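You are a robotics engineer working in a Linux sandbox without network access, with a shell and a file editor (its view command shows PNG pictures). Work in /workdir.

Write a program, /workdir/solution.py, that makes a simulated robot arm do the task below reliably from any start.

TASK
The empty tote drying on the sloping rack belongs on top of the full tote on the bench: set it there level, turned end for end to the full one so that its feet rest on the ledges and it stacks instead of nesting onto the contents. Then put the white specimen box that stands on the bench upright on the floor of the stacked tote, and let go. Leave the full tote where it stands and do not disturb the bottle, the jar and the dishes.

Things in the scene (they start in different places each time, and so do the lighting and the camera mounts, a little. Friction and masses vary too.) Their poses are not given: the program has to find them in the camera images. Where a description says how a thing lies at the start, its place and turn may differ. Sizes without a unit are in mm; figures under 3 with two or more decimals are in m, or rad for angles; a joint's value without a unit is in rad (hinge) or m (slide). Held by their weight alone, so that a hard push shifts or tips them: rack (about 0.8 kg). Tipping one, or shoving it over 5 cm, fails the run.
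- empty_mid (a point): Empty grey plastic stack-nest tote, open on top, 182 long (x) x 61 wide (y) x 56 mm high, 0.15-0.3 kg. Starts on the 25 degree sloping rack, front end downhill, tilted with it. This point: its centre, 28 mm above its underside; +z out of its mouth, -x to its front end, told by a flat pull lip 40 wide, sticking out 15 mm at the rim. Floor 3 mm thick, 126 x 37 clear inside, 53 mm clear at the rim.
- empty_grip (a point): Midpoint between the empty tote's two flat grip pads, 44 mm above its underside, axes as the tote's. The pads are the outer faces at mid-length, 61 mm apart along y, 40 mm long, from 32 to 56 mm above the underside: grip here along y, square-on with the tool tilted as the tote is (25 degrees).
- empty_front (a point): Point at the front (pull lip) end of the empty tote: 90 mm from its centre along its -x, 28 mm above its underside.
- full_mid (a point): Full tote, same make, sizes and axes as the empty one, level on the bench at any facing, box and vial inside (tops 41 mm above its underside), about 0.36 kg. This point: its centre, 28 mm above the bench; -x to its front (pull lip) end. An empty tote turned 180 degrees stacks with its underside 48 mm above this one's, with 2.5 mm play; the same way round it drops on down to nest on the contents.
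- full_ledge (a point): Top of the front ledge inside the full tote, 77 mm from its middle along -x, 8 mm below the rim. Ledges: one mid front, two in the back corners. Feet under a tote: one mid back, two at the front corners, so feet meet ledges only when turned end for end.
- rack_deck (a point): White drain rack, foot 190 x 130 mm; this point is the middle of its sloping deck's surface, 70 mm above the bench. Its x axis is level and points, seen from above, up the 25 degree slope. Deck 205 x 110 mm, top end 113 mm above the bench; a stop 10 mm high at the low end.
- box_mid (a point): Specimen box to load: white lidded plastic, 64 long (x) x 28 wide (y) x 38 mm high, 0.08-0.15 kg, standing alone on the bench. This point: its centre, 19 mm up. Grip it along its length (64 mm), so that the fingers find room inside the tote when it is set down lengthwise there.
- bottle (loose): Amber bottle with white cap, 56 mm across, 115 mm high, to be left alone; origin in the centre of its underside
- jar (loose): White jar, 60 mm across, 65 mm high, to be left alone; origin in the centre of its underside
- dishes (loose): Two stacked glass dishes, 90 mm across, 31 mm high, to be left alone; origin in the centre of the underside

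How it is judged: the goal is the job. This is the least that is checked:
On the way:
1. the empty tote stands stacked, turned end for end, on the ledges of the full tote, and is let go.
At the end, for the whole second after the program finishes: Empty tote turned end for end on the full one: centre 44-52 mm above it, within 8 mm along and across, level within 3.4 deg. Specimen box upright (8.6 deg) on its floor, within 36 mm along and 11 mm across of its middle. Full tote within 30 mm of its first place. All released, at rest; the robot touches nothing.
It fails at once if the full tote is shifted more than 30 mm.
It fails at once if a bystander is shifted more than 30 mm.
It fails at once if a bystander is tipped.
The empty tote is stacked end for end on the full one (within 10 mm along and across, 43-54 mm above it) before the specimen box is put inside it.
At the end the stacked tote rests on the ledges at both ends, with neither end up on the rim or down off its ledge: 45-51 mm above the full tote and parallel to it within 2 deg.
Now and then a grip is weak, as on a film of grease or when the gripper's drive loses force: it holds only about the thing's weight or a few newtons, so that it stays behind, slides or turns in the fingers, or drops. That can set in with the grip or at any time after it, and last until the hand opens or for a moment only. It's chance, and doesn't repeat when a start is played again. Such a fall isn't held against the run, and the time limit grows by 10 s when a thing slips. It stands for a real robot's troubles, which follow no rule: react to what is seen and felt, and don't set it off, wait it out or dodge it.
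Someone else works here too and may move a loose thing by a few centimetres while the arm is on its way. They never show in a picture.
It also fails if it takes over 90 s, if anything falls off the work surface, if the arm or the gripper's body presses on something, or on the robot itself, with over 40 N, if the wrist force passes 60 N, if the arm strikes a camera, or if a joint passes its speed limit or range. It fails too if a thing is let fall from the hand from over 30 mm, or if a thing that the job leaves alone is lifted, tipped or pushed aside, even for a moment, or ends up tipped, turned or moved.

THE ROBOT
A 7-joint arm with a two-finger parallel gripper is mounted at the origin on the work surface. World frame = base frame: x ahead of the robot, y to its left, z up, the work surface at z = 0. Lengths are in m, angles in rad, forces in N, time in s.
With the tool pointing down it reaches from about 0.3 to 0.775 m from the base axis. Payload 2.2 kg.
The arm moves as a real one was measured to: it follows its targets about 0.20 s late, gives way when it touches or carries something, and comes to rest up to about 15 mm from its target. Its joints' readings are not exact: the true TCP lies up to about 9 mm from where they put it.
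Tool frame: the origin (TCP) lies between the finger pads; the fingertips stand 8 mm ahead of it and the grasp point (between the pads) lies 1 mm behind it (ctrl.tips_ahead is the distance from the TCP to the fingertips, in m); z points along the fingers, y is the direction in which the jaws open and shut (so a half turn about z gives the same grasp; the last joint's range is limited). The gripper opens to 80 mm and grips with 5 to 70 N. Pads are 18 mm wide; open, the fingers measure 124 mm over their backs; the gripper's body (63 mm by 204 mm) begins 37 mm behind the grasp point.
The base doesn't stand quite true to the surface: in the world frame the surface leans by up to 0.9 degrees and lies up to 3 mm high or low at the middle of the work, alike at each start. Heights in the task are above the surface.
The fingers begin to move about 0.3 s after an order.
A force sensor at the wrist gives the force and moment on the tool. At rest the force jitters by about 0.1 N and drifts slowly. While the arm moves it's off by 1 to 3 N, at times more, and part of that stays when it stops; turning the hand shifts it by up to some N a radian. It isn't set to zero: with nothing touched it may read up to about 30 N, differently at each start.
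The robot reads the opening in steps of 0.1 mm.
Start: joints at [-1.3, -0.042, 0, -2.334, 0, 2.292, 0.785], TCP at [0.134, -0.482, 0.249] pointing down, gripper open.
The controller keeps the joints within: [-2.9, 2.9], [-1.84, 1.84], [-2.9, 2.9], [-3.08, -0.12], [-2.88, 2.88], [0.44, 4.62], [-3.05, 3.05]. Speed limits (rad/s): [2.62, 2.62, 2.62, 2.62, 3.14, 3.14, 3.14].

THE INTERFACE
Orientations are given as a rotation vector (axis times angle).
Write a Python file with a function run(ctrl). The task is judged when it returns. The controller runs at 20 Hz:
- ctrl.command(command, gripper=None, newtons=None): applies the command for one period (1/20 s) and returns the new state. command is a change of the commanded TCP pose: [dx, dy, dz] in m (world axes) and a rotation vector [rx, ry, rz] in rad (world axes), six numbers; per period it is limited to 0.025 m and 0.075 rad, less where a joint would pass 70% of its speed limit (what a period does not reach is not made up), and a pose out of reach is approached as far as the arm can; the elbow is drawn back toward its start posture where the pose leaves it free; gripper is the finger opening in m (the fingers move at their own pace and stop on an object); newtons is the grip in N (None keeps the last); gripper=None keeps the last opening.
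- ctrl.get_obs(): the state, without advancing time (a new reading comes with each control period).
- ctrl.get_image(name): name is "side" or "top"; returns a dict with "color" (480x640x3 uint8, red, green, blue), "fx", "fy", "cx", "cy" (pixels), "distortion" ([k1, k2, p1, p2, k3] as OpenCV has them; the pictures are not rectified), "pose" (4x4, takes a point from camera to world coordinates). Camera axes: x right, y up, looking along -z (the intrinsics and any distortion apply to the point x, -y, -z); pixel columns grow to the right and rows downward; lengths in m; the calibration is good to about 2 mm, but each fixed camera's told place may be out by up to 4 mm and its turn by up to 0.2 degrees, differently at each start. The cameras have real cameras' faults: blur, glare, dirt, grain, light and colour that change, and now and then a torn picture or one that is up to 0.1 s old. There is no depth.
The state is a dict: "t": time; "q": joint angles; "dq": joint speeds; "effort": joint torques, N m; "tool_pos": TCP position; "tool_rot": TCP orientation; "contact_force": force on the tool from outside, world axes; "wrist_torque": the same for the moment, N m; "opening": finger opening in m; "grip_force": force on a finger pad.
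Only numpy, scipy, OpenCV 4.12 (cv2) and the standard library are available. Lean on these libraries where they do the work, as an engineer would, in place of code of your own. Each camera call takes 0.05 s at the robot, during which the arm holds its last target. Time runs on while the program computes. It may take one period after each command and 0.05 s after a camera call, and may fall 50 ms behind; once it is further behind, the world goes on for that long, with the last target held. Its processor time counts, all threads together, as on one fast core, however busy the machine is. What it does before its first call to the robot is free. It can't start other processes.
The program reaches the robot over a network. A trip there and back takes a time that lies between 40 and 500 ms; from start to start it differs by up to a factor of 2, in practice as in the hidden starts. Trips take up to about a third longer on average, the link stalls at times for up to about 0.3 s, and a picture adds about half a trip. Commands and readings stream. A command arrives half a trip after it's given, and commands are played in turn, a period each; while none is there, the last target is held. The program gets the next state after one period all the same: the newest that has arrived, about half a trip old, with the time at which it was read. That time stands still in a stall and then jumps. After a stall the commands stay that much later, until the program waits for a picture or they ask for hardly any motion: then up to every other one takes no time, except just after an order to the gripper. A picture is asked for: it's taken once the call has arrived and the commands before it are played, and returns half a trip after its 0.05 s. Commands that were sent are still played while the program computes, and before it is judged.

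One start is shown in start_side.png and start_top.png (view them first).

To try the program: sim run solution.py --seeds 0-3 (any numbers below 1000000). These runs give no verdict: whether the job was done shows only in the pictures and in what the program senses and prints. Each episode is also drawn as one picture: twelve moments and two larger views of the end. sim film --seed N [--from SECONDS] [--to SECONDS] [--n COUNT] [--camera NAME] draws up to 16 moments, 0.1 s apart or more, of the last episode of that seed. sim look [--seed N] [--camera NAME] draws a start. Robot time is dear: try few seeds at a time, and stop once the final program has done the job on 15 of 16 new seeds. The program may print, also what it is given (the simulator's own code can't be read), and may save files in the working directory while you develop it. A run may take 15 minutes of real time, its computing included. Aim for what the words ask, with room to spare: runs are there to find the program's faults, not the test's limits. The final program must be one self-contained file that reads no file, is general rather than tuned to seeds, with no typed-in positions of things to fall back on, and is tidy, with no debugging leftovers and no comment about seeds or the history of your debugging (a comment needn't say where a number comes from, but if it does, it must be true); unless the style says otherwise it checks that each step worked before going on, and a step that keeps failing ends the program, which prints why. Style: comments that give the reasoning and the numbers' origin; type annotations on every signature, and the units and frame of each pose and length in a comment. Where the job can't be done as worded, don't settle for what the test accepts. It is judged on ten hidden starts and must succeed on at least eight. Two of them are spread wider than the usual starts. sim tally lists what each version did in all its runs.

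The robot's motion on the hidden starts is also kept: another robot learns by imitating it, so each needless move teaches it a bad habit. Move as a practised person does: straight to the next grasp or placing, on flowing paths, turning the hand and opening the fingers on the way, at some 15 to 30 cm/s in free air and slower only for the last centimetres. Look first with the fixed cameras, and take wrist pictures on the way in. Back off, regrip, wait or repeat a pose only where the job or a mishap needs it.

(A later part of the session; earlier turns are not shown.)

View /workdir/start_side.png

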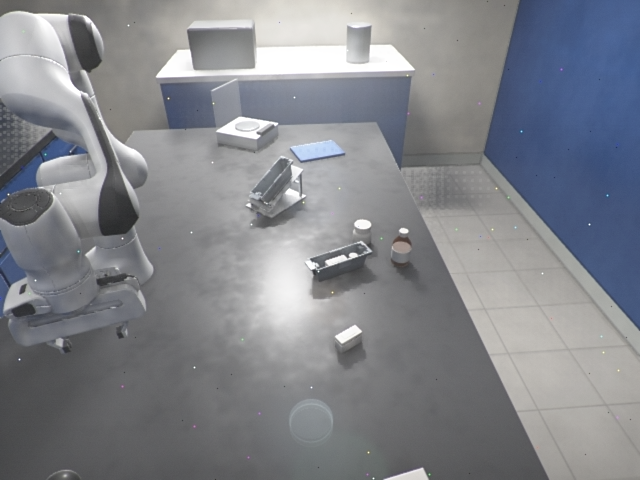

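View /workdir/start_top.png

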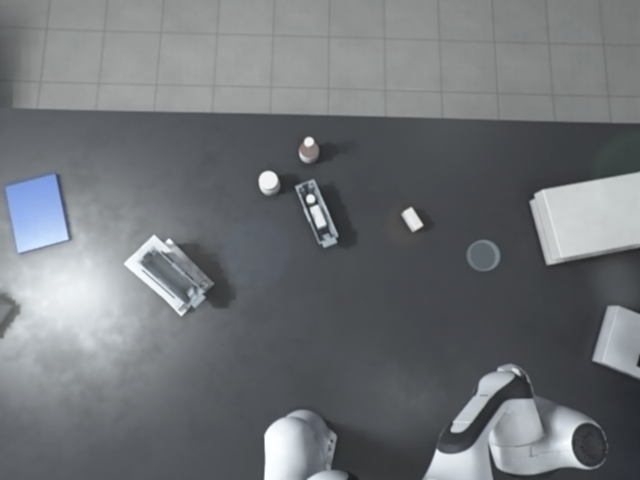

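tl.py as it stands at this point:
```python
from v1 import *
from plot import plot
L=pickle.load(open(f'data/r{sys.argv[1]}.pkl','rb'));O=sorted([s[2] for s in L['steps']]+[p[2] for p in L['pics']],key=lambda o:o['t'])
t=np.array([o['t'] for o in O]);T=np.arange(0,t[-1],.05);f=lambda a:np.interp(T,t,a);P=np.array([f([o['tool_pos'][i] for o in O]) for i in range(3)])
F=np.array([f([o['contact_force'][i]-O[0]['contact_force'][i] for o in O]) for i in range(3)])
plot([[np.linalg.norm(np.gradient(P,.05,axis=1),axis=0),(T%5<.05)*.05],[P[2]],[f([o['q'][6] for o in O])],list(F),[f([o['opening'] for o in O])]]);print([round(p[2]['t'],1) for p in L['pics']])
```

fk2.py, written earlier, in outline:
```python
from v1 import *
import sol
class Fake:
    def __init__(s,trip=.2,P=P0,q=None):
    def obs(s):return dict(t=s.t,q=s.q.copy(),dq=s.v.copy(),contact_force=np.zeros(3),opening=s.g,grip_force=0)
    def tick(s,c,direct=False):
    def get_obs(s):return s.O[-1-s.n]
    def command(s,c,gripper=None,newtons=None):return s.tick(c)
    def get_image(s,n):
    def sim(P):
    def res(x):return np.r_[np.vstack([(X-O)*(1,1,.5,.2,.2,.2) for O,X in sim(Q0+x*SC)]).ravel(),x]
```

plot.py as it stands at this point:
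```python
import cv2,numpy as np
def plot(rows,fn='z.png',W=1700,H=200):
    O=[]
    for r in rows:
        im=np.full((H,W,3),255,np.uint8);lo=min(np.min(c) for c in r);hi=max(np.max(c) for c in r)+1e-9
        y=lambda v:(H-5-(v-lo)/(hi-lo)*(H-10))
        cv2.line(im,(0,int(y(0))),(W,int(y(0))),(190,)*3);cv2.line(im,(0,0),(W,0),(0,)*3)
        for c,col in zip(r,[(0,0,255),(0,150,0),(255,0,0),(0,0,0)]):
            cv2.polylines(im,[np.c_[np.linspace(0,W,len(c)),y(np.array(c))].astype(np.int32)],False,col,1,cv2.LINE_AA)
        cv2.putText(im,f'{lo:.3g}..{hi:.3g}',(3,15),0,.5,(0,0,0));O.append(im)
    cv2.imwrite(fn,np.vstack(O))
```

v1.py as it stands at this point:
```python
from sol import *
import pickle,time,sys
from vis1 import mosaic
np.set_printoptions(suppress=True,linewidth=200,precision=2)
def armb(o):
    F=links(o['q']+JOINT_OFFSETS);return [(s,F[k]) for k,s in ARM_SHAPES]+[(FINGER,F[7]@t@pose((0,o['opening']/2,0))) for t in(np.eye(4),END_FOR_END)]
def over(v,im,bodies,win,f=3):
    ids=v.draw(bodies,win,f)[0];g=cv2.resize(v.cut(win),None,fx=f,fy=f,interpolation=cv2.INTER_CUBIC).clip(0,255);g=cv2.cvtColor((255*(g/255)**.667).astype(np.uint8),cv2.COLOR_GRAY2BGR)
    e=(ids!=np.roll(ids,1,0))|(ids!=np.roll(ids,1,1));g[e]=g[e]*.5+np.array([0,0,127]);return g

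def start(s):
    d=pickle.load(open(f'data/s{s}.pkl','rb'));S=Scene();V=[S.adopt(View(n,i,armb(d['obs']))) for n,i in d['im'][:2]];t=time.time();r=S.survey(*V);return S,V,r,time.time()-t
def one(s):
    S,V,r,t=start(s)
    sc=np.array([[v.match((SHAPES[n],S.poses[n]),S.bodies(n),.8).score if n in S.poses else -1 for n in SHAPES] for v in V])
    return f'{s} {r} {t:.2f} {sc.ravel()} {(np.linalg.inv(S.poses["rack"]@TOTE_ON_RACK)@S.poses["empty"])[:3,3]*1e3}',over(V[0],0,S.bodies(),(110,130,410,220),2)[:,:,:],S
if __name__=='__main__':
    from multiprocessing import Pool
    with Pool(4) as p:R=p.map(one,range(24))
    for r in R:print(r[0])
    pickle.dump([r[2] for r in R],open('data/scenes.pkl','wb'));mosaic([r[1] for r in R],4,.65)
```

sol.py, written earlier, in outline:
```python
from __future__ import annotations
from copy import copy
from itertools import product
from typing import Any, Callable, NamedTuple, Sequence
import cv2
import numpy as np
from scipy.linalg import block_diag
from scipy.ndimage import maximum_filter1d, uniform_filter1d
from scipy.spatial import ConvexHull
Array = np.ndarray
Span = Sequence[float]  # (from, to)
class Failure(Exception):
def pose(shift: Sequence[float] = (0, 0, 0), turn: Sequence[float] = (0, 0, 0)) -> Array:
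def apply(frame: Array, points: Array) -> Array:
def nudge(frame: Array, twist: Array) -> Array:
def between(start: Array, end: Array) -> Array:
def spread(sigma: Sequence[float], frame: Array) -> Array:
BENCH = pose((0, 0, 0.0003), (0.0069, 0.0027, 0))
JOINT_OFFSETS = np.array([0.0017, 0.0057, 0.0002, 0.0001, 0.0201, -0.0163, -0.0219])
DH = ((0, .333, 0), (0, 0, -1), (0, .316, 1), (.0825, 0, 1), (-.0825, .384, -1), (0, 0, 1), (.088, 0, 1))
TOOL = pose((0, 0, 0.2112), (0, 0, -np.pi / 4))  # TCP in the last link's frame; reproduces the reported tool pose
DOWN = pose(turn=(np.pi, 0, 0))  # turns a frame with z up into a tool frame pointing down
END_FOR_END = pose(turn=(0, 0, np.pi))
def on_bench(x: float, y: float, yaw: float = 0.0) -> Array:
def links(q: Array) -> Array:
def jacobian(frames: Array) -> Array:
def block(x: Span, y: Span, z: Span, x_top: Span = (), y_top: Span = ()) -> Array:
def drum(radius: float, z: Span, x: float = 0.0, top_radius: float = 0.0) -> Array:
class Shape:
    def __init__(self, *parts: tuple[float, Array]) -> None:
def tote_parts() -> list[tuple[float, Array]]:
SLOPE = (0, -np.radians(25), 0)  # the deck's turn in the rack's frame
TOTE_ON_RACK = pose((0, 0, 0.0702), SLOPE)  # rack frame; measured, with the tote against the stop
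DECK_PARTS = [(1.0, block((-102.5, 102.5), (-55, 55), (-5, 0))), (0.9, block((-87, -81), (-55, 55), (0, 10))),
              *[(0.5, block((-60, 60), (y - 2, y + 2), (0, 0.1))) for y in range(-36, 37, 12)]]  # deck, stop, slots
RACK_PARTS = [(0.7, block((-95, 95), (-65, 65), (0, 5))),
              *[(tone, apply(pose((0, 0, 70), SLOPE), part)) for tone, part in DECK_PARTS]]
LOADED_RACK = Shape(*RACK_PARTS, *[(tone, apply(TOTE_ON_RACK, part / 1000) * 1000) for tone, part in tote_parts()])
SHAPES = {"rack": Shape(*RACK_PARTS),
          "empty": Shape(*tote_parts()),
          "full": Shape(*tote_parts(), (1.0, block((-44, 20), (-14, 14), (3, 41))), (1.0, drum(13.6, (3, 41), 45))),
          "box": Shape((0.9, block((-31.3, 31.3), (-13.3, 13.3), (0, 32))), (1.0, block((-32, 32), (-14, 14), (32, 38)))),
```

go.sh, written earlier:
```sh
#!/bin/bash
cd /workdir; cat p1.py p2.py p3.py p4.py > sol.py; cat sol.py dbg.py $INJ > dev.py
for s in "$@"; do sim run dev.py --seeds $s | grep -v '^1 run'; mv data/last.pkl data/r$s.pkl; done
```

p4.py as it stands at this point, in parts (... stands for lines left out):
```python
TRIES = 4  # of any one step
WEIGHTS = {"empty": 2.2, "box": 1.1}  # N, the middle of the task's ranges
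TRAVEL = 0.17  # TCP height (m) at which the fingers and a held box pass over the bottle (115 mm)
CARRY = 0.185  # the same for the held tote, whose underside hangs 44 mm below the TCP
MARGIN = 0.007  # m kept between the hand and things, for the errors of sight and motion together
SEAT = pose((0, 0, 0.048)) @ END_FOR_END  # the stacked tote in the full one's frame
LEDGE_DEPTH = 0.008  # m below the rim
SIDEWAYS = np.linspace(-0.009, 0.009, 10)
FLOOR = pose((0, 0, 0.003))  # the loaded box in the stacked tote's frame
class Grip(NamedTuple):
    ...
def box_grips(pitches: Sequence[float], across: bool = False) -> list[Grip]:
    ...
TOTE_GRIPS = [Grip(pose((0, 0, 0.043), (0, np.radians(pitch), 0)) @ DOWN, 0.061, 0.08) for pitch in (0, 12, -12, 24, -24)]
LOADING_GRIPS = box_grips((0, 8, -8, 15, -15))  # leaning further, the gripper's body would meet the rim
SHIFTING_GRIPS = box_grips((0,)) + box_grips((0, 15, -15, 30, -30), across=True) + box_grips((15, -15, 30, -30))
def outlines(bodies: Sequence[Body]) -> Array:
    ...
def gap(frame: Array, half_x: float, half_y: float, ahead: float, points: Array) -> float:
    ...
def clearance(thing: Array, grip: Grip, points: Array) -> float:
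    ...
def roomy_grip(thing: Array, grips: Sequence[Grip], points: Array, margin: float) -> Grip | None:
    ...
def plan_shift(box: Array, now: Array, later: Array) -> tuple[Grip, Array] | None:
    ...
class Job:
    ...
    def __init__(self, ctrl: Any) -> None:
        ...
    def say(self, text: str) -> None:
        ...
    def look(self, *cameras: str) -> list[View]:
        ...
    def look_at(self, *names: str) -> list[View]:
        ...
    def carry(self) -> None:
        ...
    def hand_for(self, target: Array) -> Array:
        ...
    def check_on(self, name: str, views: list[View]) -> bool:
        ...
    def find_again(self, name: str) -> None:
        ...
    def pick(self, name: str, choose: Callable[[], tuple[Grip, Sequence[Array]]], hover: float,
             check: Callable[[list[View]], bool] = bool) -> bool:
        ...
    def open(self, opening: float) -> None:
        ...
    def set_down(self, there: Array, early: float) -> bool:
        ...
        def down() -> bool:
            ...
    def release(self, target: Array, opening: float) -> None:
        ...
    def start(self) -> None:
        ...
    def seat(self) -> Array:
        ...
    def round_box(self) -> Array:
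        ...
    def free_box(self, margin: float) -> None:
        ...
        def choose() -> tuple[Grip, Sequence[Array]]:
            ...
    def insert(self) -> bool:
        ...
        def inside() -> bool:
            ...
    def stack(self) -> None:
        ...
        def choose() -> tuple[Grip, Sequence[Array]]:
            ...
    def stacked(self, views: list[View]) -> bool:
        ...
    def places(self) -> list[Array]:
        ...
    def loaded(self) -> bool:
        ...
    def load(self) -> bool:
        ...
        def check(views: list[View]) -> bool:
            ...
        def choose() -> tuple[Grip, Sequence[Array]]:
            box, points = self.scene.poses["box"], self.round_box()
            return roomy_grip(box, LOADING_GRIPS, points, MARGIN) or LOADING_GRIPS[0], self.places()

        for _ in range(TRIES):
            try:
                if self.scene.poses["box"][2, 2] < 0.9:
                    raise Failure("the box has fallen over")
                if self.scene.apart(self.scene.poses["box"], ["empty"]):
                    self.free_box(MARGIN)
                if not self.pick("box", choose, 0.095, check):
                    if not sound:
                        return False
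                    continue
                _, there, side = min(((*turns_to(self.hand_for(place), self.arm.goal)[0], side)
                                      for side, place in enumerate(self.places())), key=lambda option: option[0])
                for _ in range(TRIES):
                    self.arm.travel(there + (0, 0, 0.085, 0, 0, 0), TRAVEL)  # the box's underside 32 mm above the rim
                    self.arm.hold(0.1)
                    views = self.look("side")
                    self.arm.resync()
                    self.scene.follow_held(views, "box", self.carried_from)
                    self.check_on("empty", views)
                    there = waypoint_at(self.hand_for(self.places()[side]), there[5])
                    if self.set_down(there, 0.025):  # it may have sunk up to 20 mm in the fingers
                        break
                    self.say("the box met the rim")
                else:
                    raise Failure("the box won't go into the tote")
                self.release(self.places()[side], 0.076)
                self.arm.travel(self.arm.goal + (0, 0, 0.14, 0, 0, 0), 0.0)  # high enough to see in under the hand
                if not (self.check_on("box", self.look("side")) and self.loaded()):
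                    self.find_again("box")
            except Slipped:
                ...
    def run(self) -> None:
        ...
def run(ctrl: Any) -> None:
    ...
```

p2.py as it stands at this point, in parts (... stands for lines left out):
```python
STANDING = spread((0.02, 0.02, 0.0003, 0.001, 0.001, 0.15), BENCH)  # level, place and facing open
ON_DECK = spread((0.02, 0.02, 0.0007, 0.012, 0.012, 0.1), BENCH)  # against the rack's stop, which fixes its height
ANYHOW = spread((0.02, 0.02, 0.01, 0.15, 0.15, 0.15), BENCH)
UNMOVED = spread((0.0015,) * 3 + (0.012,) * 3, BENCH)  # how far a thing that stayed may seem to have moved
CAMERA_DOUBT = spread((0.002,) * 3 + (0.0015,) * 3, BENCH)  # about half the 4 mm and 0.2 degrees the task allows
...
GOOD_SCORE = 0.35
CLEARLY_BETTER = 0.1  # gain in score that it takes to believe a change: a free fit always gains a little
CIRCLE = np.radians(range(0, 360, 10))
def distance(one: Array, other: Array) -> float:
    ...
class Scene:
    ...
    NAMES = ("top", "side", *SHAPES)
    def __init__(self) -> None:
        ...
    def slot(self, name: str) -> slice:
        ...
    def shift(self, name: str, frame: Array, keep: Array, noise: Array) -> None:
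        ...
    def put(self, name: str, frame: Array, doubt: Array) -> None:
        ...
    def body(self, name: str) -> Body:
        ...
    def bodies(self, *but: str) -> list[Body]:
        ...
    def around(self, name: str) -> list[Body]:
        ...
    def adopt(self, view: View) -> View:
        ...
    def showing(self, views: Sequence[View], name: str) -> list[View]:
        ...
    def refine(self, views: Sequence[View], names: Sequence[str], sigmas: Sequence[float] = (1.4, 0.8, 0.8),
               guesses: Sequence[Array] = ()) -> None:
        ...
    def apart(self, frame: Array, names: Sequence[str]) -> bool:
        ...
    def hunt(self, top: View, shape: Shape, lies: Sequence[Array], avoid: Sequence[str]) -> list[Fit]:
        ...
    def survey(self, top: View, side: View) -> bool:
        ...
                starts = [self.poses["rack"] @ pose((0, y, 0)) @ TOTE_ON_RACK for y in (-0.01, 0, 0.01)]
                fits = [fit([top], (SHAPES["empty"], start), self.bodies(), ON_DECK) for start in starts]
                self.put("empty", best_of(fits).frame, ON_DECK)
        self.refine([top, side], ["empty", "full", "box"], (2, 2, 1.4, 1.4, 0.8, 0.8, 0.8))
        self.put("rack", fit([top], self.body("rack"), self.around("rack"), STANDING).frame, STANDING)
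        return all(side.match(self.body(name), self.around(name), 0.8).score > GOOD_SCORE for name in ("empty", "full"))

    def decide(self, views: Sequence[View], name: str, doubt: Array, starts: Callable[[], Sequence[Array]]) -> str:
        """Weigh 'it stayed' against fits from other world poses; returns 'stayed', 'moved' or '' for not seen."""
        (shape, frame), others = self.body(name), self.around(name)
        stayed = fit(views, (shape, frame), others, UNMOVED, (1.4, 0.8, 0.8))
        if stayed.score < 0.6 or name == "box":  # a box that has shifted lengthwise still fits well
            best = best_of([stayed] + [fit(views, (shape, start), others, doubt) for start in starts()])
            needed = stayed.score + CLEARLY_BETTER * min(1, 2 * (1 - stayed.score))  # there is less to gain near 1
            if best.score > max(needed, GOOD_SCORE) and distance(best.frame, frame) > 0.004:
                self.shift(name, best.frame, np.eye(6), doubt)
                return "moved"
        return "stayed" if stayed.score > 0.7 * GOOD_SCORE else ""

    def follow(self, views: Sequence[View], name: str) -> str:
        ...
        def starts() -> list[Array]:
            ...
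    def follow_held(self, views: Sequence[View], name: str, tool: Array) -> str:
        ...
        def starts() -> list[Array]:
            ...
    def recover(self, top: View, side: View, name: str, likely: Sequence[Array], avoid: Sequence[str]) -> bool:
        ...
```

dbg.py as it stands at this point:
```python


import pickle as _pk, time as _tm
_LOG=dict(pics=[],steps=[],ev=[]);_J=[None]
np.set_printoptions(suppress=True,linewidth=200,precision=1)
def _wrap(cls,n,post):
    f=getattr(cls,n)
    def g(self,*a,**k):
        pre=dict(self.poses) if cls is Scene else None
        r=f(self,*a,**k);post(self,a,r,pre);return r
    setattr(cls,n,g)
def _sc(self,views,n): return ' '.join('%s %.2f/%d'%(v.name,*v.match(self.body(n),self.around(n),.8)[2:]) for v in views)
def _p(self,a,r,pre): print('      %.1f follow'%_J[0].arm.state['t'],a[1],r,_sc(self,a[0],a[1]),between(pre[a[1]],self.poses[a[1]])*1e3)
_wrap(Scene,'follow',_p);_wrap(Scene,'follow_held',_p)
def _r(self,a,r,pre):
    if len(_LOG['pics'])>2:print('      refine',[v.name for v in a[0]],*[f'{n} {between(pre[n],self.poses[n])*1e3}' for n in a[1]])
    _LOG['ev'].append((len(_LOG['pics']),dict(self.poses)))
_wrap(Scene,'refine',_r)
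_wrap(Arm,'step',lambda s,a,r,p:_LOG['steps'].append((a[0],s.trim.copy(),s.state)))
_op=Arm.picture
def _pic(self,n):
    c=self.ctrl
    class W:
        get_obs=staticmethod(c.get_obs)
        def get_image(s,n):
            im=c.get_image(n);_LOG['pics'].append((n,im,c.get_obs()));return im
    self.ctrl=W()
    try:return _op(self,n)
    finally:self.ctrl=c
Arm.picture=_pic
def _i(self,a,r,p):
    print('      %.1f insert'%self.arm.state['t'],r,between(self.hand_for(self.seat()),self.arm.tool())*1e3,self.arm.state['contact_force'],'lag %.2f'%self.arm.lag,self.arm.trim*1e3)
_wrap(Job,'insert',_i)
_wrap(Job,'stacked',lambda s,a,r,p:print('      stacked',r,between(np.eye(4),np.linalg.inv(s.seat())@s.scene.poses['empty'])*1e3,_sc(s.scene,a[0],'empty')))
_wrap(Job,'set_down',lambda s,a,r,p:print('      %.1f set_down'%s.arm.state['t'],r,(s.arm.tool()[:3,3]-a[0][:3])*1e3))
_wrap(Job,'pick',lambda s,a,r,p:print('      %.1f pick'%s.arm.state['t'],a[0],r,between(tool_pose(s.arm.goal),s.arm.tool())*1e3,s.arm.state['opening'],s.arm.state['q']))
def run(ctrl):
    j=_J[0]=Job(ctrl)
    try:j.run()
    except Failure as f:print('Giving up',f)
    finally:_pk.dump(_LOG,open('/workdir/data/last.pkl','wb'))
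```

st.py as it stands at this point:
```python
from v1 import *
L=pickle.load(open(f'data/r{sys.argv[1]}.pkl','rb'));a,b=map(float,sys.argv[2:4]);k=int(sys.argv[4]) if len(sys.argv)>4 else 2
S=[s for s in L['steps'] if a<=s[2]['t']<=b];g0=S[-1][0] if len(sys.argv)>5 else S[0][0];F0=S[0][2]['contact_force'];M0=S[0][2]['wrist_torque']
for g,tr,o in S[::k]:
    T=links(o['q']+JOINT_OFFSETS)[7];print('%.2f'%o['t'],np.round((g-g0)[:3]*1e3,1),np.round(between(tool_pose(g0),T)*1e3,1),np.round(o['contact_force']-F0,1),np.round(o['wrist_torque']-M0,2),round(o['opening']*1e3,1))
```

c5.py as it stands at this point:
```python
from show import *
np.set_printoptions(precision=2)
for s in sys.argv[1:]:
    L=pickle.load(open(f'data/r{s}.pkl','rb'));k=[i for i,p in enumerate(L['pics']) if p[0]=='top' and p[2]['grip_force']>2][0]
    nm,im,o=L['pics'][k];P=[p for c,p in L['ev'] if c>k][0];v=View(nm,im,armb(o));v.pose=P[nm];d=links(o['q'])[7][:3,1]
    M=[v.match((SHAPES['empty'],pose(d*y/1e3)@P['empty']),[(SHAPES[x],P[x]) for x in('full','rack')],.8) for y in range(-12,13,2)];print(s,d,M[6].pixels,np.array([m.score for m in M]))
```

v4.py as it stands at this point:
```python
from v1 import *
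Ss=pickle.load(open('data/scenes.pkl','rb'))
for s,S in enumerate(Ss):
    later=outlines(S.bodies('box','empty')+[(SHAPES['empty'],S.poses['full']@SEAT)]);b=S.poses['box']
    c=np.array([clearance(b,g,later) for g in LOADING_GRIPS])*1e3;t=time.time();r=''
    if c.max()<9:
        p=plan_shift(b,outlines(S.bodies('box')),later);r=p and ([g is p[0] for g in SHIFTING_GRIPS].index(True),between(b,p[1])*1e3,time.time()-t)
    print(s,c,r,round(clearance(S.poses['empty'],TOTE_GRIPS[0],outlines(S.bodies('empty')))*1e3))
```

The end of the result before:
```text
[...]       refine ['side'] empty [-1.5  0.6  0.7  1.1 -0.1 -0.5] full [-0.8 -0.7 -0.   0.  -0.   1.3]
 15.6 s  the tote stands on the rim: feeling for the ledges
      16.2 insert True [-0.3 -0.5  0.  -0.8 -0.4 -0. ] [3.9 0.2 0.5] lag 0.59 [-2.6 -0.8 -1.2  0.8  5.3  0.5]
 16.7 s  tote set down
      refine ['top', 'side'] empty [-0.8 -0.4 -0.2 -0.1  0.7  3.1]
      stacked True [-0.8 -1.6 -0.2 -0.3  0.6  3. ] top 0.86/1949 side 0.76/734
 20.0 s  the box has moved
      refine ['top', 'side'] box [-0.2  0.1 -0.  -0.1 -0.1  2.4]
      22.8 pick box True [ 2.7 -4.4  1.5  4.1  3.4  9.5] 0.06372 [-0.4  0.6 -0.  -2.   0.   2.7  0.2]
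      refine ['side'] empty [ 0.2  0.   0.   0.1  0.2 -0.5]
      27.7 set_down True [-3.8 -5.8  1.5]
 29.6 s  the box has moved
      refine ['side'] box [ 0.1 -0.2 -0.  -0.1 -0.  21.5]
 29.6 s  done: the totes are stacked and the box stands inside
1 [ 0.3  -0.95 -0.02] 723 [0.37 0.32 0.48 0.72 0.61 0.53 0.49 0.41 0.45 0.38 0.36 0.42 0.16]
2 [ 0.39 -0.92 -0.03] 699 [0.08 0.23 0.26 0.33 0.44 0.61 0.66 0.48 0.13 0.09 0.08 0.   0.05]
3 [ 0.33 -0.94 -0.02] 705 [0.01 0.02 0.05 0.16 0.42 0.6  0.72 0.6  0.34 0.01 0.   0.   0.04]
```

```bash
cd /workdir; export OPENBLAS_NUM_THREADS=1; cat > ed.py <<'E'
def sub(f,a,b):
    s=open(f).read();assert s.count(a)==1,(f,a,s.count(a));open(f,'w').write(s.replace(a,b))
E
python3 - <<'E'
from ed import sub
sub('p4.py','''                    self.scene.follow_held(views, "box", self.carried_from)
''','')
sub('p4.py','''                if not (self.check_on("box", self.look("side")) and self.loaded()):
                    self.find_again("box")
''','''                if not self.scene.confirms(self.look("side"), "box"):
                    self.find_again("box")
''')
sub('p2.py','''    def decide(self''','''    def confirms(self, views: Sequence[View], name: str) -> bool:
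        """Whether the pictures agree with a thing's pose, as far as they show that place."""
        views = self.showing(views, name)
        return not views or fit(views, self.body(name), self.around(name), 4 * UNMOVED).score > GOOD_SCORE

    def decide(self''')
sub('dbg.py',"def run(ctrl)","_wrap(Scene,'confirms',lambda s,a,r,p:print('      confirms',r,_sc(s,*a)))\ndef run(ctrl)")
sub('dbg.py',"(a[0],s.trim.copy(),s.state)","(a[0],s.trim.copy(),s.state,s.sent.copy())")
sub('st.py',"for g,tr,o in","for g,tr,o,*_ in")
E
./go.sh 4 9 12
```

```text
seed 4: ran (40.88 s, 2.22 s of it while the program computed)
  peaks (forces smoothed over 0.04 s; joint_speed as a share of its limit): {'wrist_N': 7.43, 'joint_speed': 0.5}
  printed:
      0.6 s  no room for the hand at the box: shifting it
          5.2 follow box stayed top 0.00/0 side 0.90/465 [0. 0. 0. 0. 0. 0.]
          refine ['top', 'side'] box [ 0.  -0.3 -0.   0.   0.  -1.3]
          7.6 pick box True [ 0.2  0.1 -0.3 -0.7  0.4  2. ] 0.06372 [-0.5  0.6  0.1 -2.  -0.1  2.7  0.8]
          9.6 set_down True [-1.7  1.6  0.8]
          14.2 follow empty stayed side 0.65/1302 [0. 0. 0. 0. 0. 0.]
          refine ['side'] empty [-0.2 -0.   0.  -2.7  2.7 -1.9]
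          16.3 pick empty True [ 1.6  1.3 -0.6  1.7 -2.5  3.6] 0.06075 [ 0.6  0.5 -0.1 -2.1 -0.6  3.   1.8]
          refine ['top'] empty [-0.9 -0.1 -0.1  0.6 -4.3 -0. ]
          21.0 follow empty moved side 0.64/1032 [-4.2  2.6  0.   1.7  2.6 -0.4]
          21.0 follow full stayed side 0.76/1512 [0. 0. 0. 0. 0. 0.]
          refine ['side'] empty [-0.8  0.5  0.4  4.7  7.  -0.2] full [ 0.2 -0.  -0.  -0.   0.1 -2.7]
          25.8 insert True [0.4 1.1 2.3 1.1 0.3 0.5] [-10.8   0.7  -2.3] lag 0.53 [ 0.5 -2.4  0.6 -5.8 -1.7  7.9]
     26.4 s  tote set down
          refine ['top', 'side'] empty [ 0.2  0.1 -0.2  0.1  0.7  2.1]
          stacked True [ 0.1 -1.3 -0.2  0.3 -0.6  2.6] top 0.82/1824 side 0.45/246
          29.2 follow box stayed top 0.00/0 side 0.66/461 [0. 0. 0. 0. 0. 0.]
          refine ['top', 'side'] box [ 1.7 -0.2 -0.   0.2  0.6  0.4]
          31.7 pick box True [-0.  -0.1  0.1 -2.5  5.5  9.5] 0.06372 [-0.4  0.7 -0.  -1.9  0.   2.6 -2.5]
          35.4 follow empty stayed side 0.72/1783 [0. 0. 0. 0. 0. 0.]
          refine ['side'] empty [-0.1  0.   0.1 -0.3  1.2 -2.5]
          37.3 set_down True [-2.8  0.1  1. ]
          confirms True side 0.84/201
     39.4 s  done: the totes are stacked and the box stands inside
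seed 4 drawn, picture: /workdir/pics/film_37_4.png
seed 9: ran (32.12 s, 2.39 s of it while the program computed)
  peaks (forces smoothed over 0.04 s; joint_speed as a share of its limit): {'wrist_N': 7.4, 'joint_speed': 0.4}; upsets: ['box was moved 22 mm at 11.0 s']
  printed:
          6.1 follow empty stayed side 0.56/1314 [0. 0. 0. 0. 0. 0.]
          refine ['side'] empty [-0.1  0.   0.  -0.4  1.7  0.6]
          8.5 pick empty True [ 0.4  1.8  1.   1.9 -1.2  4.5] 0.06075 [ 0.5  0.5  0.  -2.1 -0.6  3.   1.6]
          refine ['top'] empty [-0.2 -0.2 -0.1  0.9 -0.8 -0.4]
          12.8 follow empty stayed side 0.51/1151 [0. 0. 0. 0. 0. 0.]
          12.8 follow full stayed side 0.52/1271 [0. 0. 0. 0. 0. 0.]
          refine ['side'] empty [ 0.1  0.3 -0.1  1.1 -1.2 -0.4] full [ 0.4  0.1 -0.   0.  -0.   0.7]
          16.8 insert True [-0.2  0.1  0.5  0.4  0.8 -2. ] [-6.8 -3.7 -8.3] lag 0.59 [ 0.8 -3.1 -1.9  0.3 -2.7 -1.3]
     17.4 s  tote set down
          refine ['top', 'side'] empty [ 0.2  0.3 -0.1 -0.3  0.9  4.3]
          stacked True [ 0.4  0.3 -0.1  0.6  0.7  2.2] top 0.80/1998 side 0.81/1910
          20.9 follow box moved top 0.00/0 side 0.87/482 [-20.1  -8.1  -0.   -0.    0.1 -14.9]
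     20.9 s  the box has moved
          refine ['top', 'side'] box [ 0.1  0.3 -0.   0.   0.1  0.4]
          23.7 pick box True [-0.4  0.6  0.5  1.2  4.   3.4] 0.06372 [ 0.   0.4  0.1 -2.4 -0.1  2.9 -1.6]
          26.8 follow empty stayed side 0.71/1629 [0. 0. 0. 0. 0. 0.]
          refine ['side'] empty [ 0.  -0.  -0.  -0.2  0.4 -0.8]
          28.6 set_down True [-4.5  0.   0.8]
          confirms True side 0.10/428
     30.6 s  done: the totes are stacked and the box stands inside
seed 9 drawn, picture: /workdir/pics/film_38_9.png
seed 12: ran (33.66 s, 1.83 s of it while the program computed)
  peaks (forces smoothed over 0.04 s; joint_speed as a share of its limit): {'wrist_N': 6.77, 'joint_speed': 0.69}
  printed:
          7.0 follow empty stayed side 0.77/1338 [0. 0. 0. 0. 0. 0.]
          refine ['side'] empty [ 0.  -0.  -0.   0.6 -0.7 -0.6]
          9.6 pick empty True [ 2.2 -1.5  2.  -5.4 -2.9 -1.9] 0.06075 [-1.8 -0.3  2.5 -2.6 -0.3  3.3  1.4]
          refine ['top'] empty [ 0.   0.1  0.1 -1.2  1.4 -0.5]
          15.0 follow empty stayed side 0.37/1392 [0. 0. 0. 0. 0. 0.]
          15.0 follow full stayed side 0.73/1744 [0. 0. 0. 0. 0. 0.]
          refine ['side'] empty [-0.5  0.5  1.3 -0.8 -1.3 -0.2] full [-1.5 -0.4 -0.  -0.  -0.   0.6]
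          18.5 insert True [ 0.  -0.4  1.2  1.3  0.5  0.1] [ 3.7 12.8 -5.7] lag 0.66 [ -0.1  -2.3   0.5   6.4  -4.2 -10.6]
     19.2 s  tote set down
          refine ['top', 'side'] empty [ 1.5  0.7 -0.1  0.4 -0.6  1.4]
          stacked True [ 2.   1.1 -0.1  0.5 -0.5  1.6] top 0.78/838 side 0.69/926
          22.1 follow box stayed top 0.00/0 side 0.93/635 [0. 0. 0. 0. 0. 0.]
          refine ['top', 'side'] box [-0.   0.1  0.   0.   0.  -1.8]
          24.7 pick box True [-0.8  2.2 -2.   5.4  7.5 -0.6] 0.06372 [-0.3  0.7 -0.  -1.9  0.1  2.6  1.1]
          27.7 follow empty stayed side 0.66/1946 [0. 0. 0. 0. 0. 0.]
          refine ['side'] empty [-0.1  0.1  0.1  0.2 -0.2  0.2]
          29.7 set_down True [-4.5  0.2  1.5]
          confirms True side 0.48/191
     32.2 s  done: the totes are stacked and the box stands inside
seed 12 drawn, picture: /workdir/pics/film_39_12.png
```

View /workdir/pics/film_39_12.png

```bash
cd /workdir; export OPENBLAS_NUM_THREADS=1; python3 st.py 9 26.5 29.8 2 e;python3 st.py 4 21 26 3 e; python3 tl.py 9
```

View /workdir/z.png

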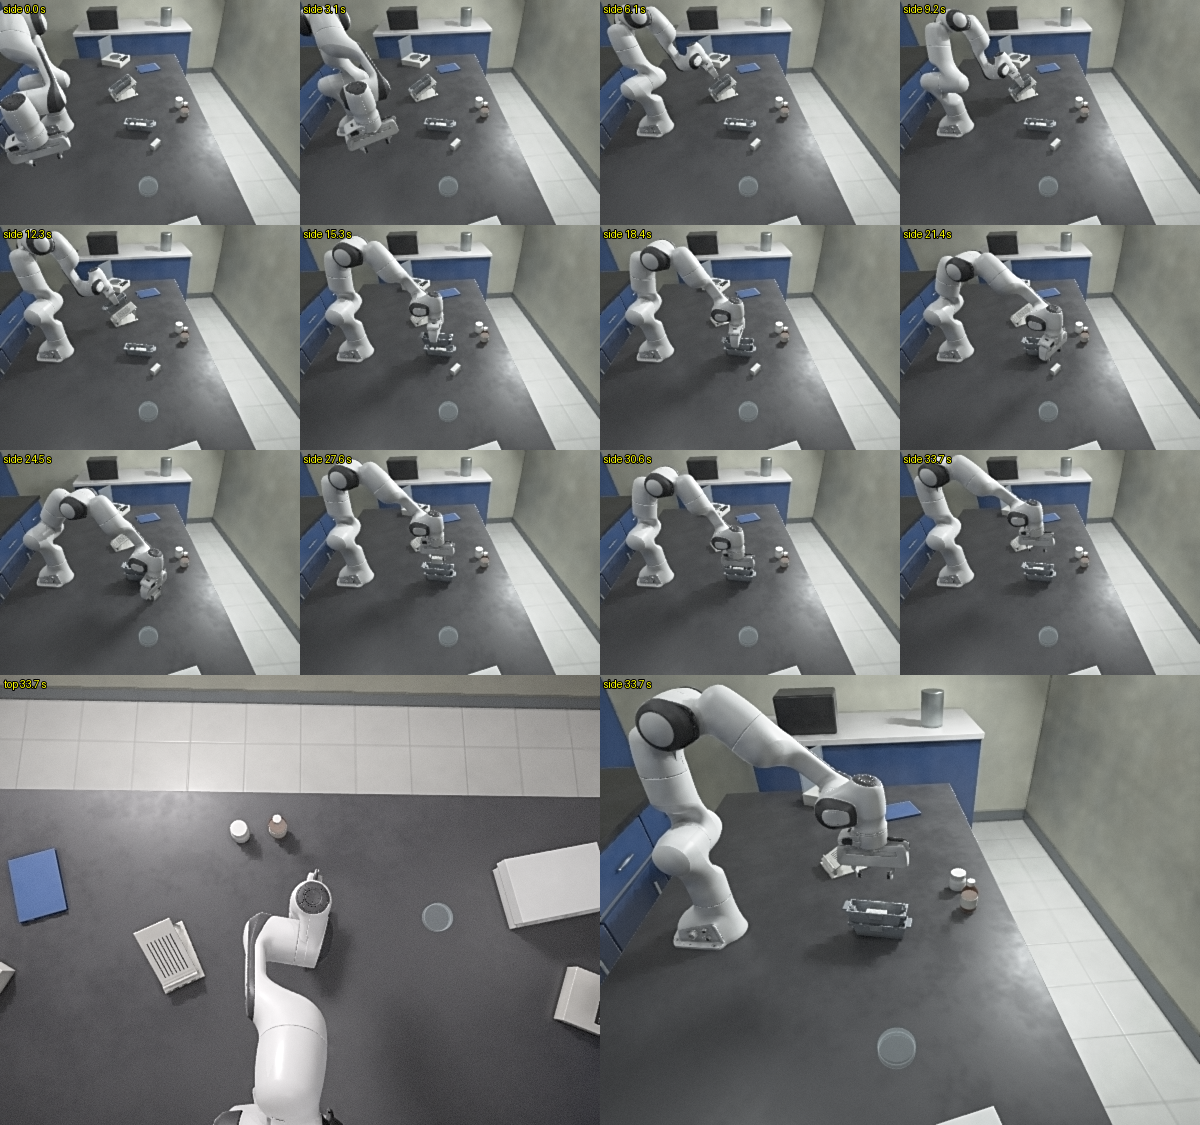

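```text
26.95 [-0.   0.  -5.3] [-2.9  1.2 -6.  -0.4  0.8  2.3] [0. 0. 0.] [0. 0. 0.] 63.7
27.06 [-0.   0.  -6.3] [-2.9  1.2 -6.  -0.4  0.8  2.3] [-0.1  0.  -0. ] [ 0.01  0.   -0.01] 63.7
27.14 [-0.   0.  -9.6] [-2.9  1.2 -6.  -0.4  0.8  2.3] [-0.2  0.  -0.1] [ 0.   -0.01  0.  ] 63.7
27.27 [ -0.    0.  -15.8] [-2.9  1.2 -5.9 -0.4  0.8  2.3] [-0.4  0.   0.1] [ 0.02 -0.01  0.  ] 63.7
27.37 [ -0.   0. -25.] [-2.3  1.1 -5.7 -0.7 -0.2  2.3] [-0.  -0.3  0.3] [ 0.01 -0.   -0.  ] 63.7
27.46 [ -0.    0.  -36.3] [-1.7  1.  -5.9 -0.8 -0.6  2.4] [ 0.5 -0.1  0.3] [ 0.02 -0.03  0.01] 63.7
27.57 [ -0.    0.  -48.1] [-2.   1.  -8.2 -0.2  2.5  2.4] [-0.2 -0.5  0.4] [0.01 0.02 0.01] 63.7
27.65 [ -0.    0.  -58.9] [ -2.1   1.  -11.7  -0.1   3.8   2.4] [-0.   0.1  0.4] [ 0.02  0.   -0.  ] 63.7
27.73 [ -0.    0.  -67.7] [ -1.9   0.8 -16.5  -0.9   3.    2.3] [-0.9  0.9  0.4] [ 0.02 -0.03 -0.  ] 63.7
27.86 [ -0.    0.  -74.6] [ -2.3   0.6 -29.5  -2.2   2.6   2.1] [-1.1  0.  -0.7] [ 0.02 -0.    0.  ] 63.7
27.96 [ -0.    0.  -79.8] [ -2.7   0.5 -41.5  -3.2   3.4   2. ] [-1.6 -0.6 -0.6] [ 0.01 -0.01 -0.01] 63.7
28.07 [ -0.    0.  -84.1] [ -3.1   0.3 -54.6  -3.6   4.3   1.8] [-0.4  0.2 -0.8] [ 0.02 -0.01 -0.01] 63.7
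28.13 [  0.   0. -88.] [ -3.3   0.3 -62.   -3.3   4.6   1.5] [-0.6 -1.3 -0.3] [ 0.02 -0.01 -0.  ] 63.7
28.26 [  0.    0.  -91.2] [ -4.    0.2 -73.3  -2.1   5.1   0.7] [ 0.3 -0.1 -1.1] [ 0.   -0.02  0.  ] 63.7
28.34 [  0.    0.  -93.3] [ -4.6   0.2 -78.9  -1.2   6.2   0.2] [ 0.1 -0.1 -0.1] [0.01 0.   0.  ] 63.7
28.45 [  0.    0.  -94.1] [ -5.    0.2 -84.   -1.4   6.7   0.2] [0.  0.  0.1] [ 0.   -0.01  0.01] 63.7
28.53 [  0.    0.  -94.3] [ -5.2   0.2 -86.9  -1.5   7.4   0.2] [-0.1 -0.4 -0.8] [0.03 0.   0.  ] 63.7
28.62 [  0.    0.  -94.3] [ -4.5   0.  -89.5  -1.3   8.8   0.3] [ 0.  -0.3 -0.6] [ 0.02 -0.01  0.  ] 63.7
28.77 [  0.    0.  -94.3] [ -2.1  -0.5 -90.   -2.    6.2   0.6] [-0.5 -0.2  2.1] [0.02 0.01 0.  ] 63.7
28.85 [  0.    0.  -94.3] [ -1.4  -0.6 -90.   -2.2   5.4   0.6] [-1.2 -0.1  3.1] [0.08 0.12 0.01] 63.7
28.97 [  0.    0.  -94.3] [ -1.1  -0.6 -90.   -2.3   5.    0.7] [-0.9 -0.2  3.4] [0.07 0.14 0.02] 63.7
29.04 [  0.    0.  -94.3] [ -1.1  -0.6 -90.1  -2.3   5.    0.7] [-1.4 -0.   4.6] [0.1  0.2  0.03] 63.7
29.16 [  0.    0.  -94.3] [ -1.1  -0.6 -90.1  -2.3   5.    0.7] [-1.3 -0.1  4.5] [0.08 0.2  0.02] 63.7
29.27 [  0.    0.  -94.3] [ -1.2  -0.6 -90.4  -2.1   5.5   0.7] [-0.  -0.6  1.5] [ 0.   -0.03 -0.  ] 65.9
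29.36 [  0.   0. -93.] [ -1.9   0.  -92.8  -1.1   8.3   1.3] [-0.5 -0.2  1.6] [ 0.01 -0.01 -0.  ] 73.3
29.47 [  0.    0.  -85.6] [ -2.4   0.6 -95.5  -0.4  10.4   1.8] [ 0.4 -0.8  0.8] [ 0.01 -0.01  0.  ] 75.7
29.56 [  0.   0. -69.] [ -2.4   0.7 -96.8  -0.1  11.    2. ] [-0.  -0.5  0.7] [ 0.   -0.02 -0.01] 76.0
29.62 [  0.    0.  -43.9] [ -2.3   0.7 -97.   -0.1  11.1   2. ] [ 0.1 -0.6  1.2] [ 0.   -0.01 -0.01] 76.0
29.75 [  0.    0.  -14.3] [ -2.1   0.7 -96.9  -0.2  10.6   2.1] [-0.3 -0.2  1.4] [-0.   -0.03 -0.  ] 76.0
21.52 [-4.7  2.8 47.3] [ -9.1   3.8  40.5   7.8  11.8 -12. ] [0. 0. 0.] [0. 0. 0.] 60.8
21.68 [-3.3  2.  42.7] [ -9.1   3.8  40.5   7.8  11.8 -12. ] [-0.1 -0.   0. ] [-0.01 -0.    0.01] 60.8
21.83 [-0.7  0.4 34.2] [ -8.9   3.9  40.6   7.8  11.5 -11.4] [-0.5  0.2 -0.3] [-0.01  0.03 -0.01] 60.8
21.98 [ 0.   0.  30.8] [-7.1  3.9 41.5  7.6  8.4 -3.1] [0.3 0.1 0.9] [-0.   -0.02  0.01] 60.8
22.12 [ 0.   0.  27.9] [-5.4  3.7 38.9  7.3  7.8 -1.2] [ 0.3 -0.1  0.2] [-0.02 -0.01  0.01] 60.8
22.28 [ 0.   0.  23.2] [-4.3  3.5 31.7  6.8  8.4 -1.3] [ 1.1 -0.2 -1.2] [-0.   -0.02  0.01] 60.8
22.44 [ 0.  0. 18.] [-4.   3.5 26.1  6.6 11.5 -1.2] [ 0.7  0.5 -0.6] [-0.01 -0.01  0.01] 60.8
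22.59 [ 0.   0.  16.2] [-3.6  3.4 22.6  6.4 11.8 -0.6] [ 0.6 -0.2 -0.7] [-0.01 -0.01  0.  ] 60.8
22.73 [ 0.   0.  16.2] [-3.2  3.3 19.2  6.  10.8 -0.4] [ 0.3 -0.1  0.4] [-0.01 -0.01  0.01] 60.8
22.89 [ 0.   0.  16.2] [-2.6  3.1 14.5  5.5  9.8 -0.5] [ 0.7 -0.8 -0.1] [-0.   -0.01  0.01] 60.8
23.04 [ 0.   0.  16.2] [-1.5  2.6 14.   5.1  8.4 -1.1] [0.5 0.3 1.2] [0.06 0.11 0.01] 60.8
23.18 [ 0.   0.  16.2] [-0.7  2.1 14.3  4.6  6.3 -1.8] [ 0.5 -0.2 -0. ] [-0.02 -0.01  0.01] 60.8
23.33 [ 0.   0.  16.2] [-0.4  1.9 13.8  4.4  5.  -2. ] [ 0.4 -0.2  0.1] [-0.02  0.01  0.01] 60.8
23.49 [ 0.   0.  16.2] [ 0.   1.9 13.6  4.2  2.9 -2. ] [ 0.3 -0.2 -0. ] [-0.01  0.    0.01] 60.8
23.63 [ 0.   0.  16.2] [ 1.   1.8 14.   3.7 -1.5 -1.9] [ 0.5 -0.2 -0.5] [-0.    0.    0.01] 60.8
23.77 [ 0.   0.  16.2] [ 1.4  1.5 14.2  3.  -4.  -1.6] [ 0.3 -0.3 -0. ] [-0.02  0.02  0.  ] 60.8
23.93 [ 0.   0.  16.2] [ 1.4  1.3 14.2  2.5 -4.1 -1.3] [ 0.1 -0.3 -0.1] [-0.01  0.03  0.  ] 60.8
24.09 [ 0.   0.  16.2] [ 1.4  1.3 14.2  2.5 -4.1 -1.2] [-0.  -0.2  0.1] [-0.01  0.03  0.  ] 60.8
24.24 [ 0.   0.  16.2] [ 1.4  1.3 14.2  2.2 -4.1 -0.8] [ 0.  -0.1 -0.2] [-0.01  0.04  0.01] 60.8
24.39 [ 0.   0.  16.2] [ 1.5  1.3 14.4  1.9 -4.5 -0.3] [ 0.1 -0.1 -0.3] [-0.    0.03  0.  ] 60.8
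24.52 [ 0.   0.  16.2] [ 1.6  1.2 14.8  1.7 -5.1 -0.1] [ 0.2  0.1 -0.4] [-0.    0.02  0.  ] 60.8
24.69 [ 0.   0.  16.2] [ 1.8  1.2 15.2  1.5 -6.   0.2] [ 0.5  0.3 -0.2] [-0.    0.02  0.01] 60.8
24.84 [ 0.   0.  16.2] [ 1.8  1.2 15.5  1.6 -5.8  0.2] [ 0.4 -0.1 -0.1] [-0.    0.03  0.01] 60.8
24.98 [ 0.   0.  16.2] [ 1.7  1.2 15.7  1.6 -5.1  0.2] [ 0.3 -0.3 -0.2] [-0.    0.03  0.  ] 60.8
25.13 [ 0.  0. 11.] [ 1.5  1.3 15.9  1.7 -4.3  0.2] [ 0.5  0.1 -0.1] [-0.    0.02 -0.  ] 60.8
25.26 [0. 0. 6.] [ 1.4  1.3 16.   1.8 -3.7  0.2] [ 0.2  0.  -0.3] [0.   0.03 0.01] 60.8
25.44 [0.  0.  2.2] [ 1.2  1.3 15.7  1.9 -2.8  0.2] [ 0.5  0.  -0. ] [-0.   -0.01  0.01] 60.8
25.59 [0.  0.  0.4] [ 0.   1.3 11.5  2.   1.7  0.2] [ 0.9  0.2 -0.3] [-0.    0.01 -0.  ] 60.8
25.73 [0. 0. 0.] [-0.2  1.2  6.5  1.4  1.8  0.4] [ 1.2 -0.8  1.8] [-0.09 -0.11  0.02] 60.8
25.87 [0. 0. 0.] [0.5 1.1 6.3 1.1 0.2 0.5] [ 0.5 -0.1  3.5] [0.13 0.23 0.01] 60.8
25.98 [0. 0. 0.] [0.5 1.1 6.2 1.1 0.3 0.5] [ 0.2 -0.3  4.3] [0.08 0.3  0.03] 60.8
[0.3, 0.7, 6.1, 9.0, 12.8, 20.5, 20.9, 26.8, 30.6]
```

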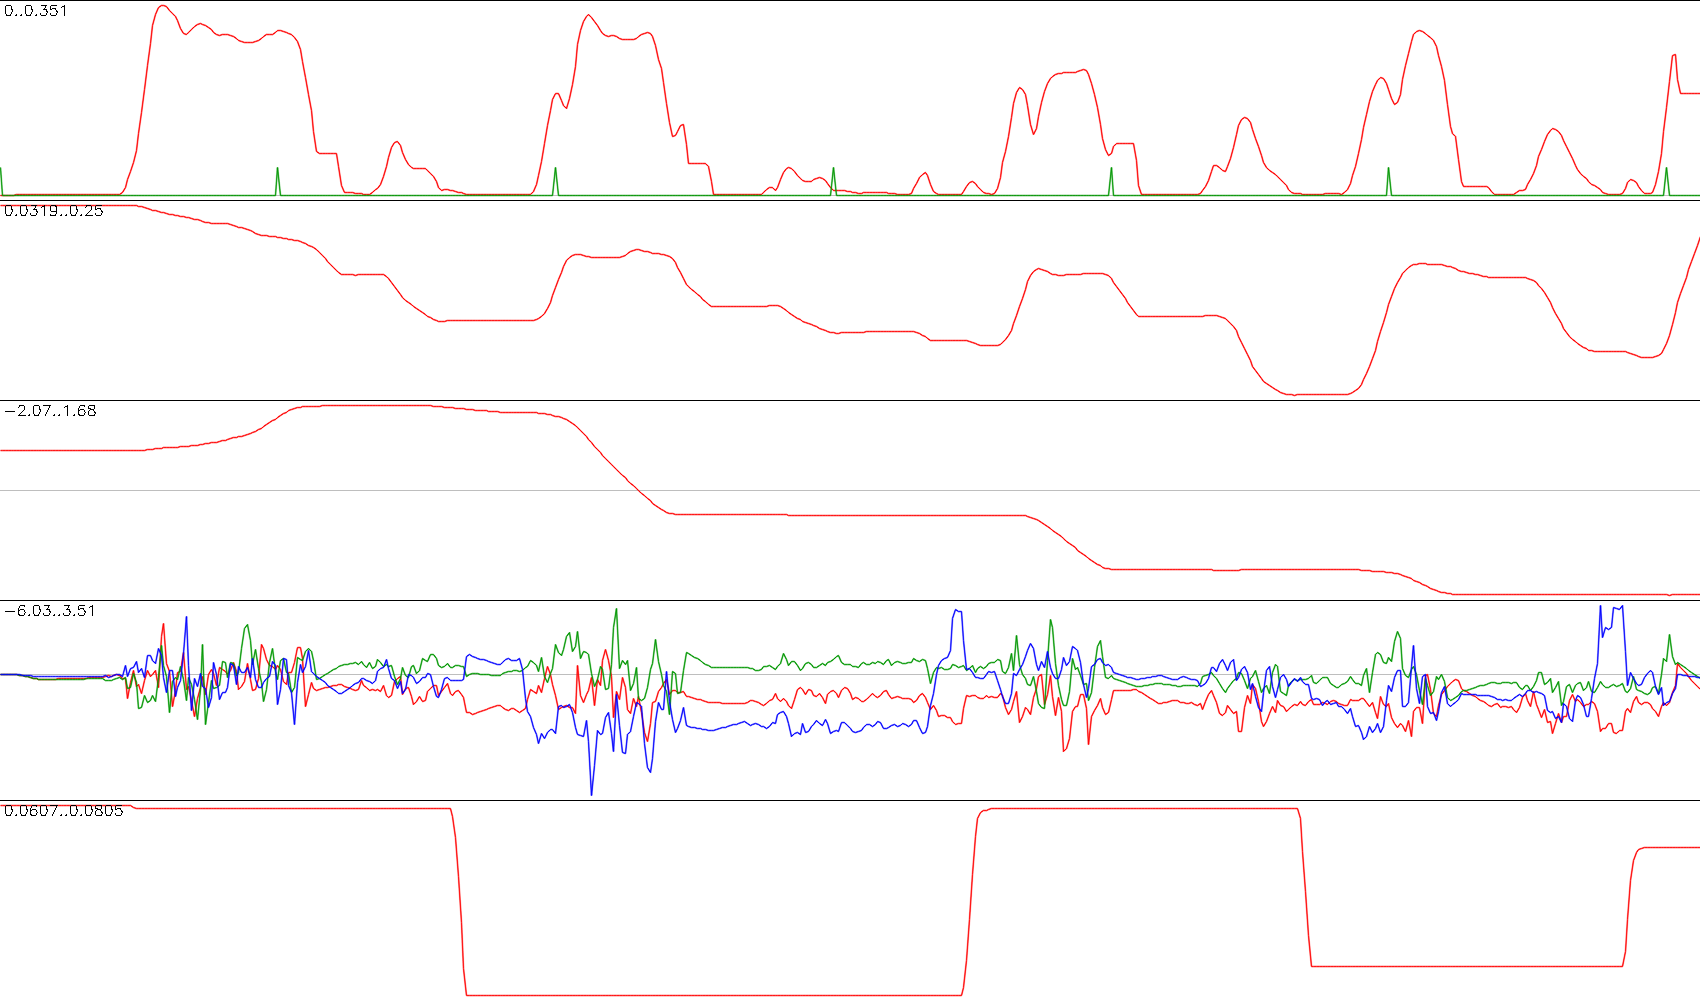

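```bash
cd /workdir; export OPENBLAS_NUM_THREADS=1; cat p1.py p2.py p3.py p4.py > sol.py; cat > fit2.py <<'E'
from fk2 import *
from plot import plot;from scipy.optimize import least_squares;from multiprocessing import Pool
def seg(s,a,b):return [(r[0],r[1],r[2],r[3]) for r in pickle.load(open(f'data/r{s}.pkl','rb'))['steps'] if a<=r[2]['t']<=b]
SEG=[seg(4,21.3,25.5),seg(9,13.2,16.4),seg(12,15.3,18.2),seg(9,26.9,28.5),seg(12,27.8,29.5),seg(4,35.5,37.1),seg(9,6.2,8.),seg(12,22.2,24.2)];LD=[0,0,0,-1.1,-1.1,-1.1,-2.2,-2.2];N=len(SEG)
def sim(P):
    out=[]
    for R,d,l,dl in zip(SEG,P[15:],LD,P[15+N:]):
        f=Fake(0.,P,R[0][2]['q']);f.load=P[11]+l+dl;f.T=R[0][3].copy()
        for it in range(3):f.qt=f.qt+np.linalg.pinv(jacobian(links(f.qt)))@between(links(f.qt)[7],f.T)
        f.qf=f.qt.copy();S=np.array([between(R[0][3],r[3]) for r in R]);X=[];n=np.arange(len(R))
        for k in n:f.tick(between(f.T,nudge(R[0][3],np.array([np.interp(k-d,n,c) for c in S.T]))),True);X.append(between(R[0][3],links(f.q)[7]))
        O=np.array([between(R[0][3],links(r[2]['q'])[7]) for r in R]);t=np.array([r[2]['t'] for r in R]);O=np.array([np.interp(t[0]+n*.05,t,c) for c in O.T]).T
        out.append((O*1e3,np.array(X)*1e3))
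    return out
PF=np.array([.66,1.26,.63,1.27,1.18,1.05,.38,.59,1.17,.03,.03,4.,.8,.4,0])
Q0=np.r_[PF,[6]*N,[0]*N];SC=np.r_[[.2]*7,.5,.5,.05,.2,1,.5,.5,1,[3]*N,[.4]*N]
def res(x):return np.r_[np.vstack([(X-O)*(1,1,.3,.2,.2,.2) for O,X in sim(Q0+x*SC)]).ravel(),x]
if __name__=='__main__':
  with Pool(4) as p:
    def jac(x):r=p.map(res,[x]+list(x+.07*np.eye(len(x))));return (np.array(r[1:])-r[0]).T/.07
    r=least_squares(res,np.zeros(len(Q0)),jac,max_nfev=20,loss='soft_l1')
  print(Q0+r.x*SC,np.sqrt(np.mean(r.fun**2)));plot([[O[:,0]-O[0,0],X[:,0]-O[0,0],O[:,1]-O[0,1],X[:,1]-O[0,1]] for O,X in sim(Q0+r.x*SC)],W=900,H=130)
E
time python3 fit2.py
cat > t9.py <<'E'
from v1 import *
import sol
SC=pickle.load(open('data/scenes.pkl','rb'))
class C:
    def get_obs(s):return dict(q=np.array([-1.3,-.042,0,-2.334,0,2.292,.785]))
def one(S,shift):
    A=Arm(C());Q=[A.state['q']];n=[0]
    def run(path):
        for g in path:
            q=Q[-1];F=links(q);Q.append(q+joint_step(q,jacobian(F),between(F[7],tool_pose(g)),.05));A.goals.append(g)
        A.state=dict(q=Q[-1])
    A.run=run;E=pose(shift)@S.poses['empty'];seat=S.poses['full']@SEAT;o=[]
    for tool in (TOTE_GRIPS[0].tool,TOTE_GRIPS[0].tool@END_FOR_END):
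        for cost,there in turns_to(E@tool,A.goal)[:2]:o.append((cost+turns_to(seat@tool,there)[0][0],tool,there))
    _,tool,there=min(o,key=lambda a:a[0]);A.travel(backed_off(there,.06),max(TRAVEL,backed_off(there,.09)[2]));n=len(Q);run([A.goal]*15);run(A.plan((there,.06)));run([there]*20);qp=Q[-1]
    A.travel(turns_to(pose((0,0,.043))@seat@tool,A.goal)[0][1],CARRY);Q=np.array(Q)
    return np.r_[np.hypot(*E[:2,3]),np.abs(Q[:,2]).max(),Q[15:,1].min(),(np.abs(np.diff(Q,axis=0))/.05/SPEED_LIMITS).max(),n*.05,len(Q)*.05,Q[:,3].min(),np.abs(Q[:,4]).max(),np.abs(Q[:,6]).max()]
if __name__=='__main__':
  for sh in((0,0,0),(-.04,-.02,0)):
    R=np.array([one(S,sh) for S in SC]);print(R[np.argsort(R[:,0])[:7]]);print(R.mean(0),R.max(0),R.min(0),(R[:,1]>1.5).sum())
E
python3 t9.py
```

```text
[ 0.72  2.16  0.96  1.02  1.34  1.01  0.41  0.88  1.32  0.01 -0.    7.15  2.29  0.13 -0.    6.96  8.54  6.97  7.67  8.09  6.68  6.99  7.41  0.07 -0.55  0.76 -0.12  1.1  -0.6  -0.42  0.38] 0.44036020107568136
[[ 0.51  2.52 -0.32  1.59  4.   11.15 -2.85  0.72  1.66]
 [ 0.52  2.72 -0.31  3.57  4.25 11.6  -2.85  1.16  1.6 ]
 [ 0.52  2.27 -0.38  1.43  3.85 10.95 -2.79  0.83  2.18]
 [ 0.53  2.54 -0.32  0.94  4.5  12.05 -2.84  0.59  1.65]
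 [ 0.54  0.41 -0.29  0.44  5.   12.75 -2.82  1.28  1.69]
 [ 0.54  0.54 -0.29  0.5   3.4   9.55 -2.79  1.01  1.76]
 [ 0.56  1.14 -0.31  0.51  4.9  12.55 -2.78  1.27  2.38]]
[ 0.6   0.95 -0.32  0.67  4.   10.7  -2.78  0.85  1.72] [ 0.71  2.72 -0.28  3.57  5.   12.75 -2.75  1.28  2.38] [ 0.51  0.41 -0.38  0.24  3.25  9.45 -2.85  0.33  0.79] 4
[[ 0.47  2.22 -0.39  0.91  3.3  11.05 -2.96  0.68  1.68]
 [ 0.47  2.3  -0.38  2.7   3.3  13.65 -2.96  1.05  2.28]
 [ 0.47  2.04 -0.37  0.57  3.45 10.95 -2.88  0.47  1.94]
 [ 0.48  2.24 -0.39  0.71  3.7  11.4  -2.93  0.53  1.68]
 [ 0.49  0.73 -0.34  0.6   5.2  13.25 -2.91  1.64  1.77]
 [ 0.5   0.26 -0.31  0.55  3.3   9.6  -2.85  1.66  1.72]
 [ 0.51  0.23 -0.28  0.51  3.15  9.8  -2.78  1.37  1.93]]
[ 0.55  0.98 -0.33  0.61  3.95 10.87 -2.82  0.99  1.83] [ 0.66  2.3  -0.28  2.7   5.2  13.65 -2.75  1.66  2.28] [ 0.47  0.23 -0.39  0.28  3.15  9.55 -2.96  0.35  0.79] 5

real	0m29.026s
user	1m32.514s
sys	0m0.165s
```

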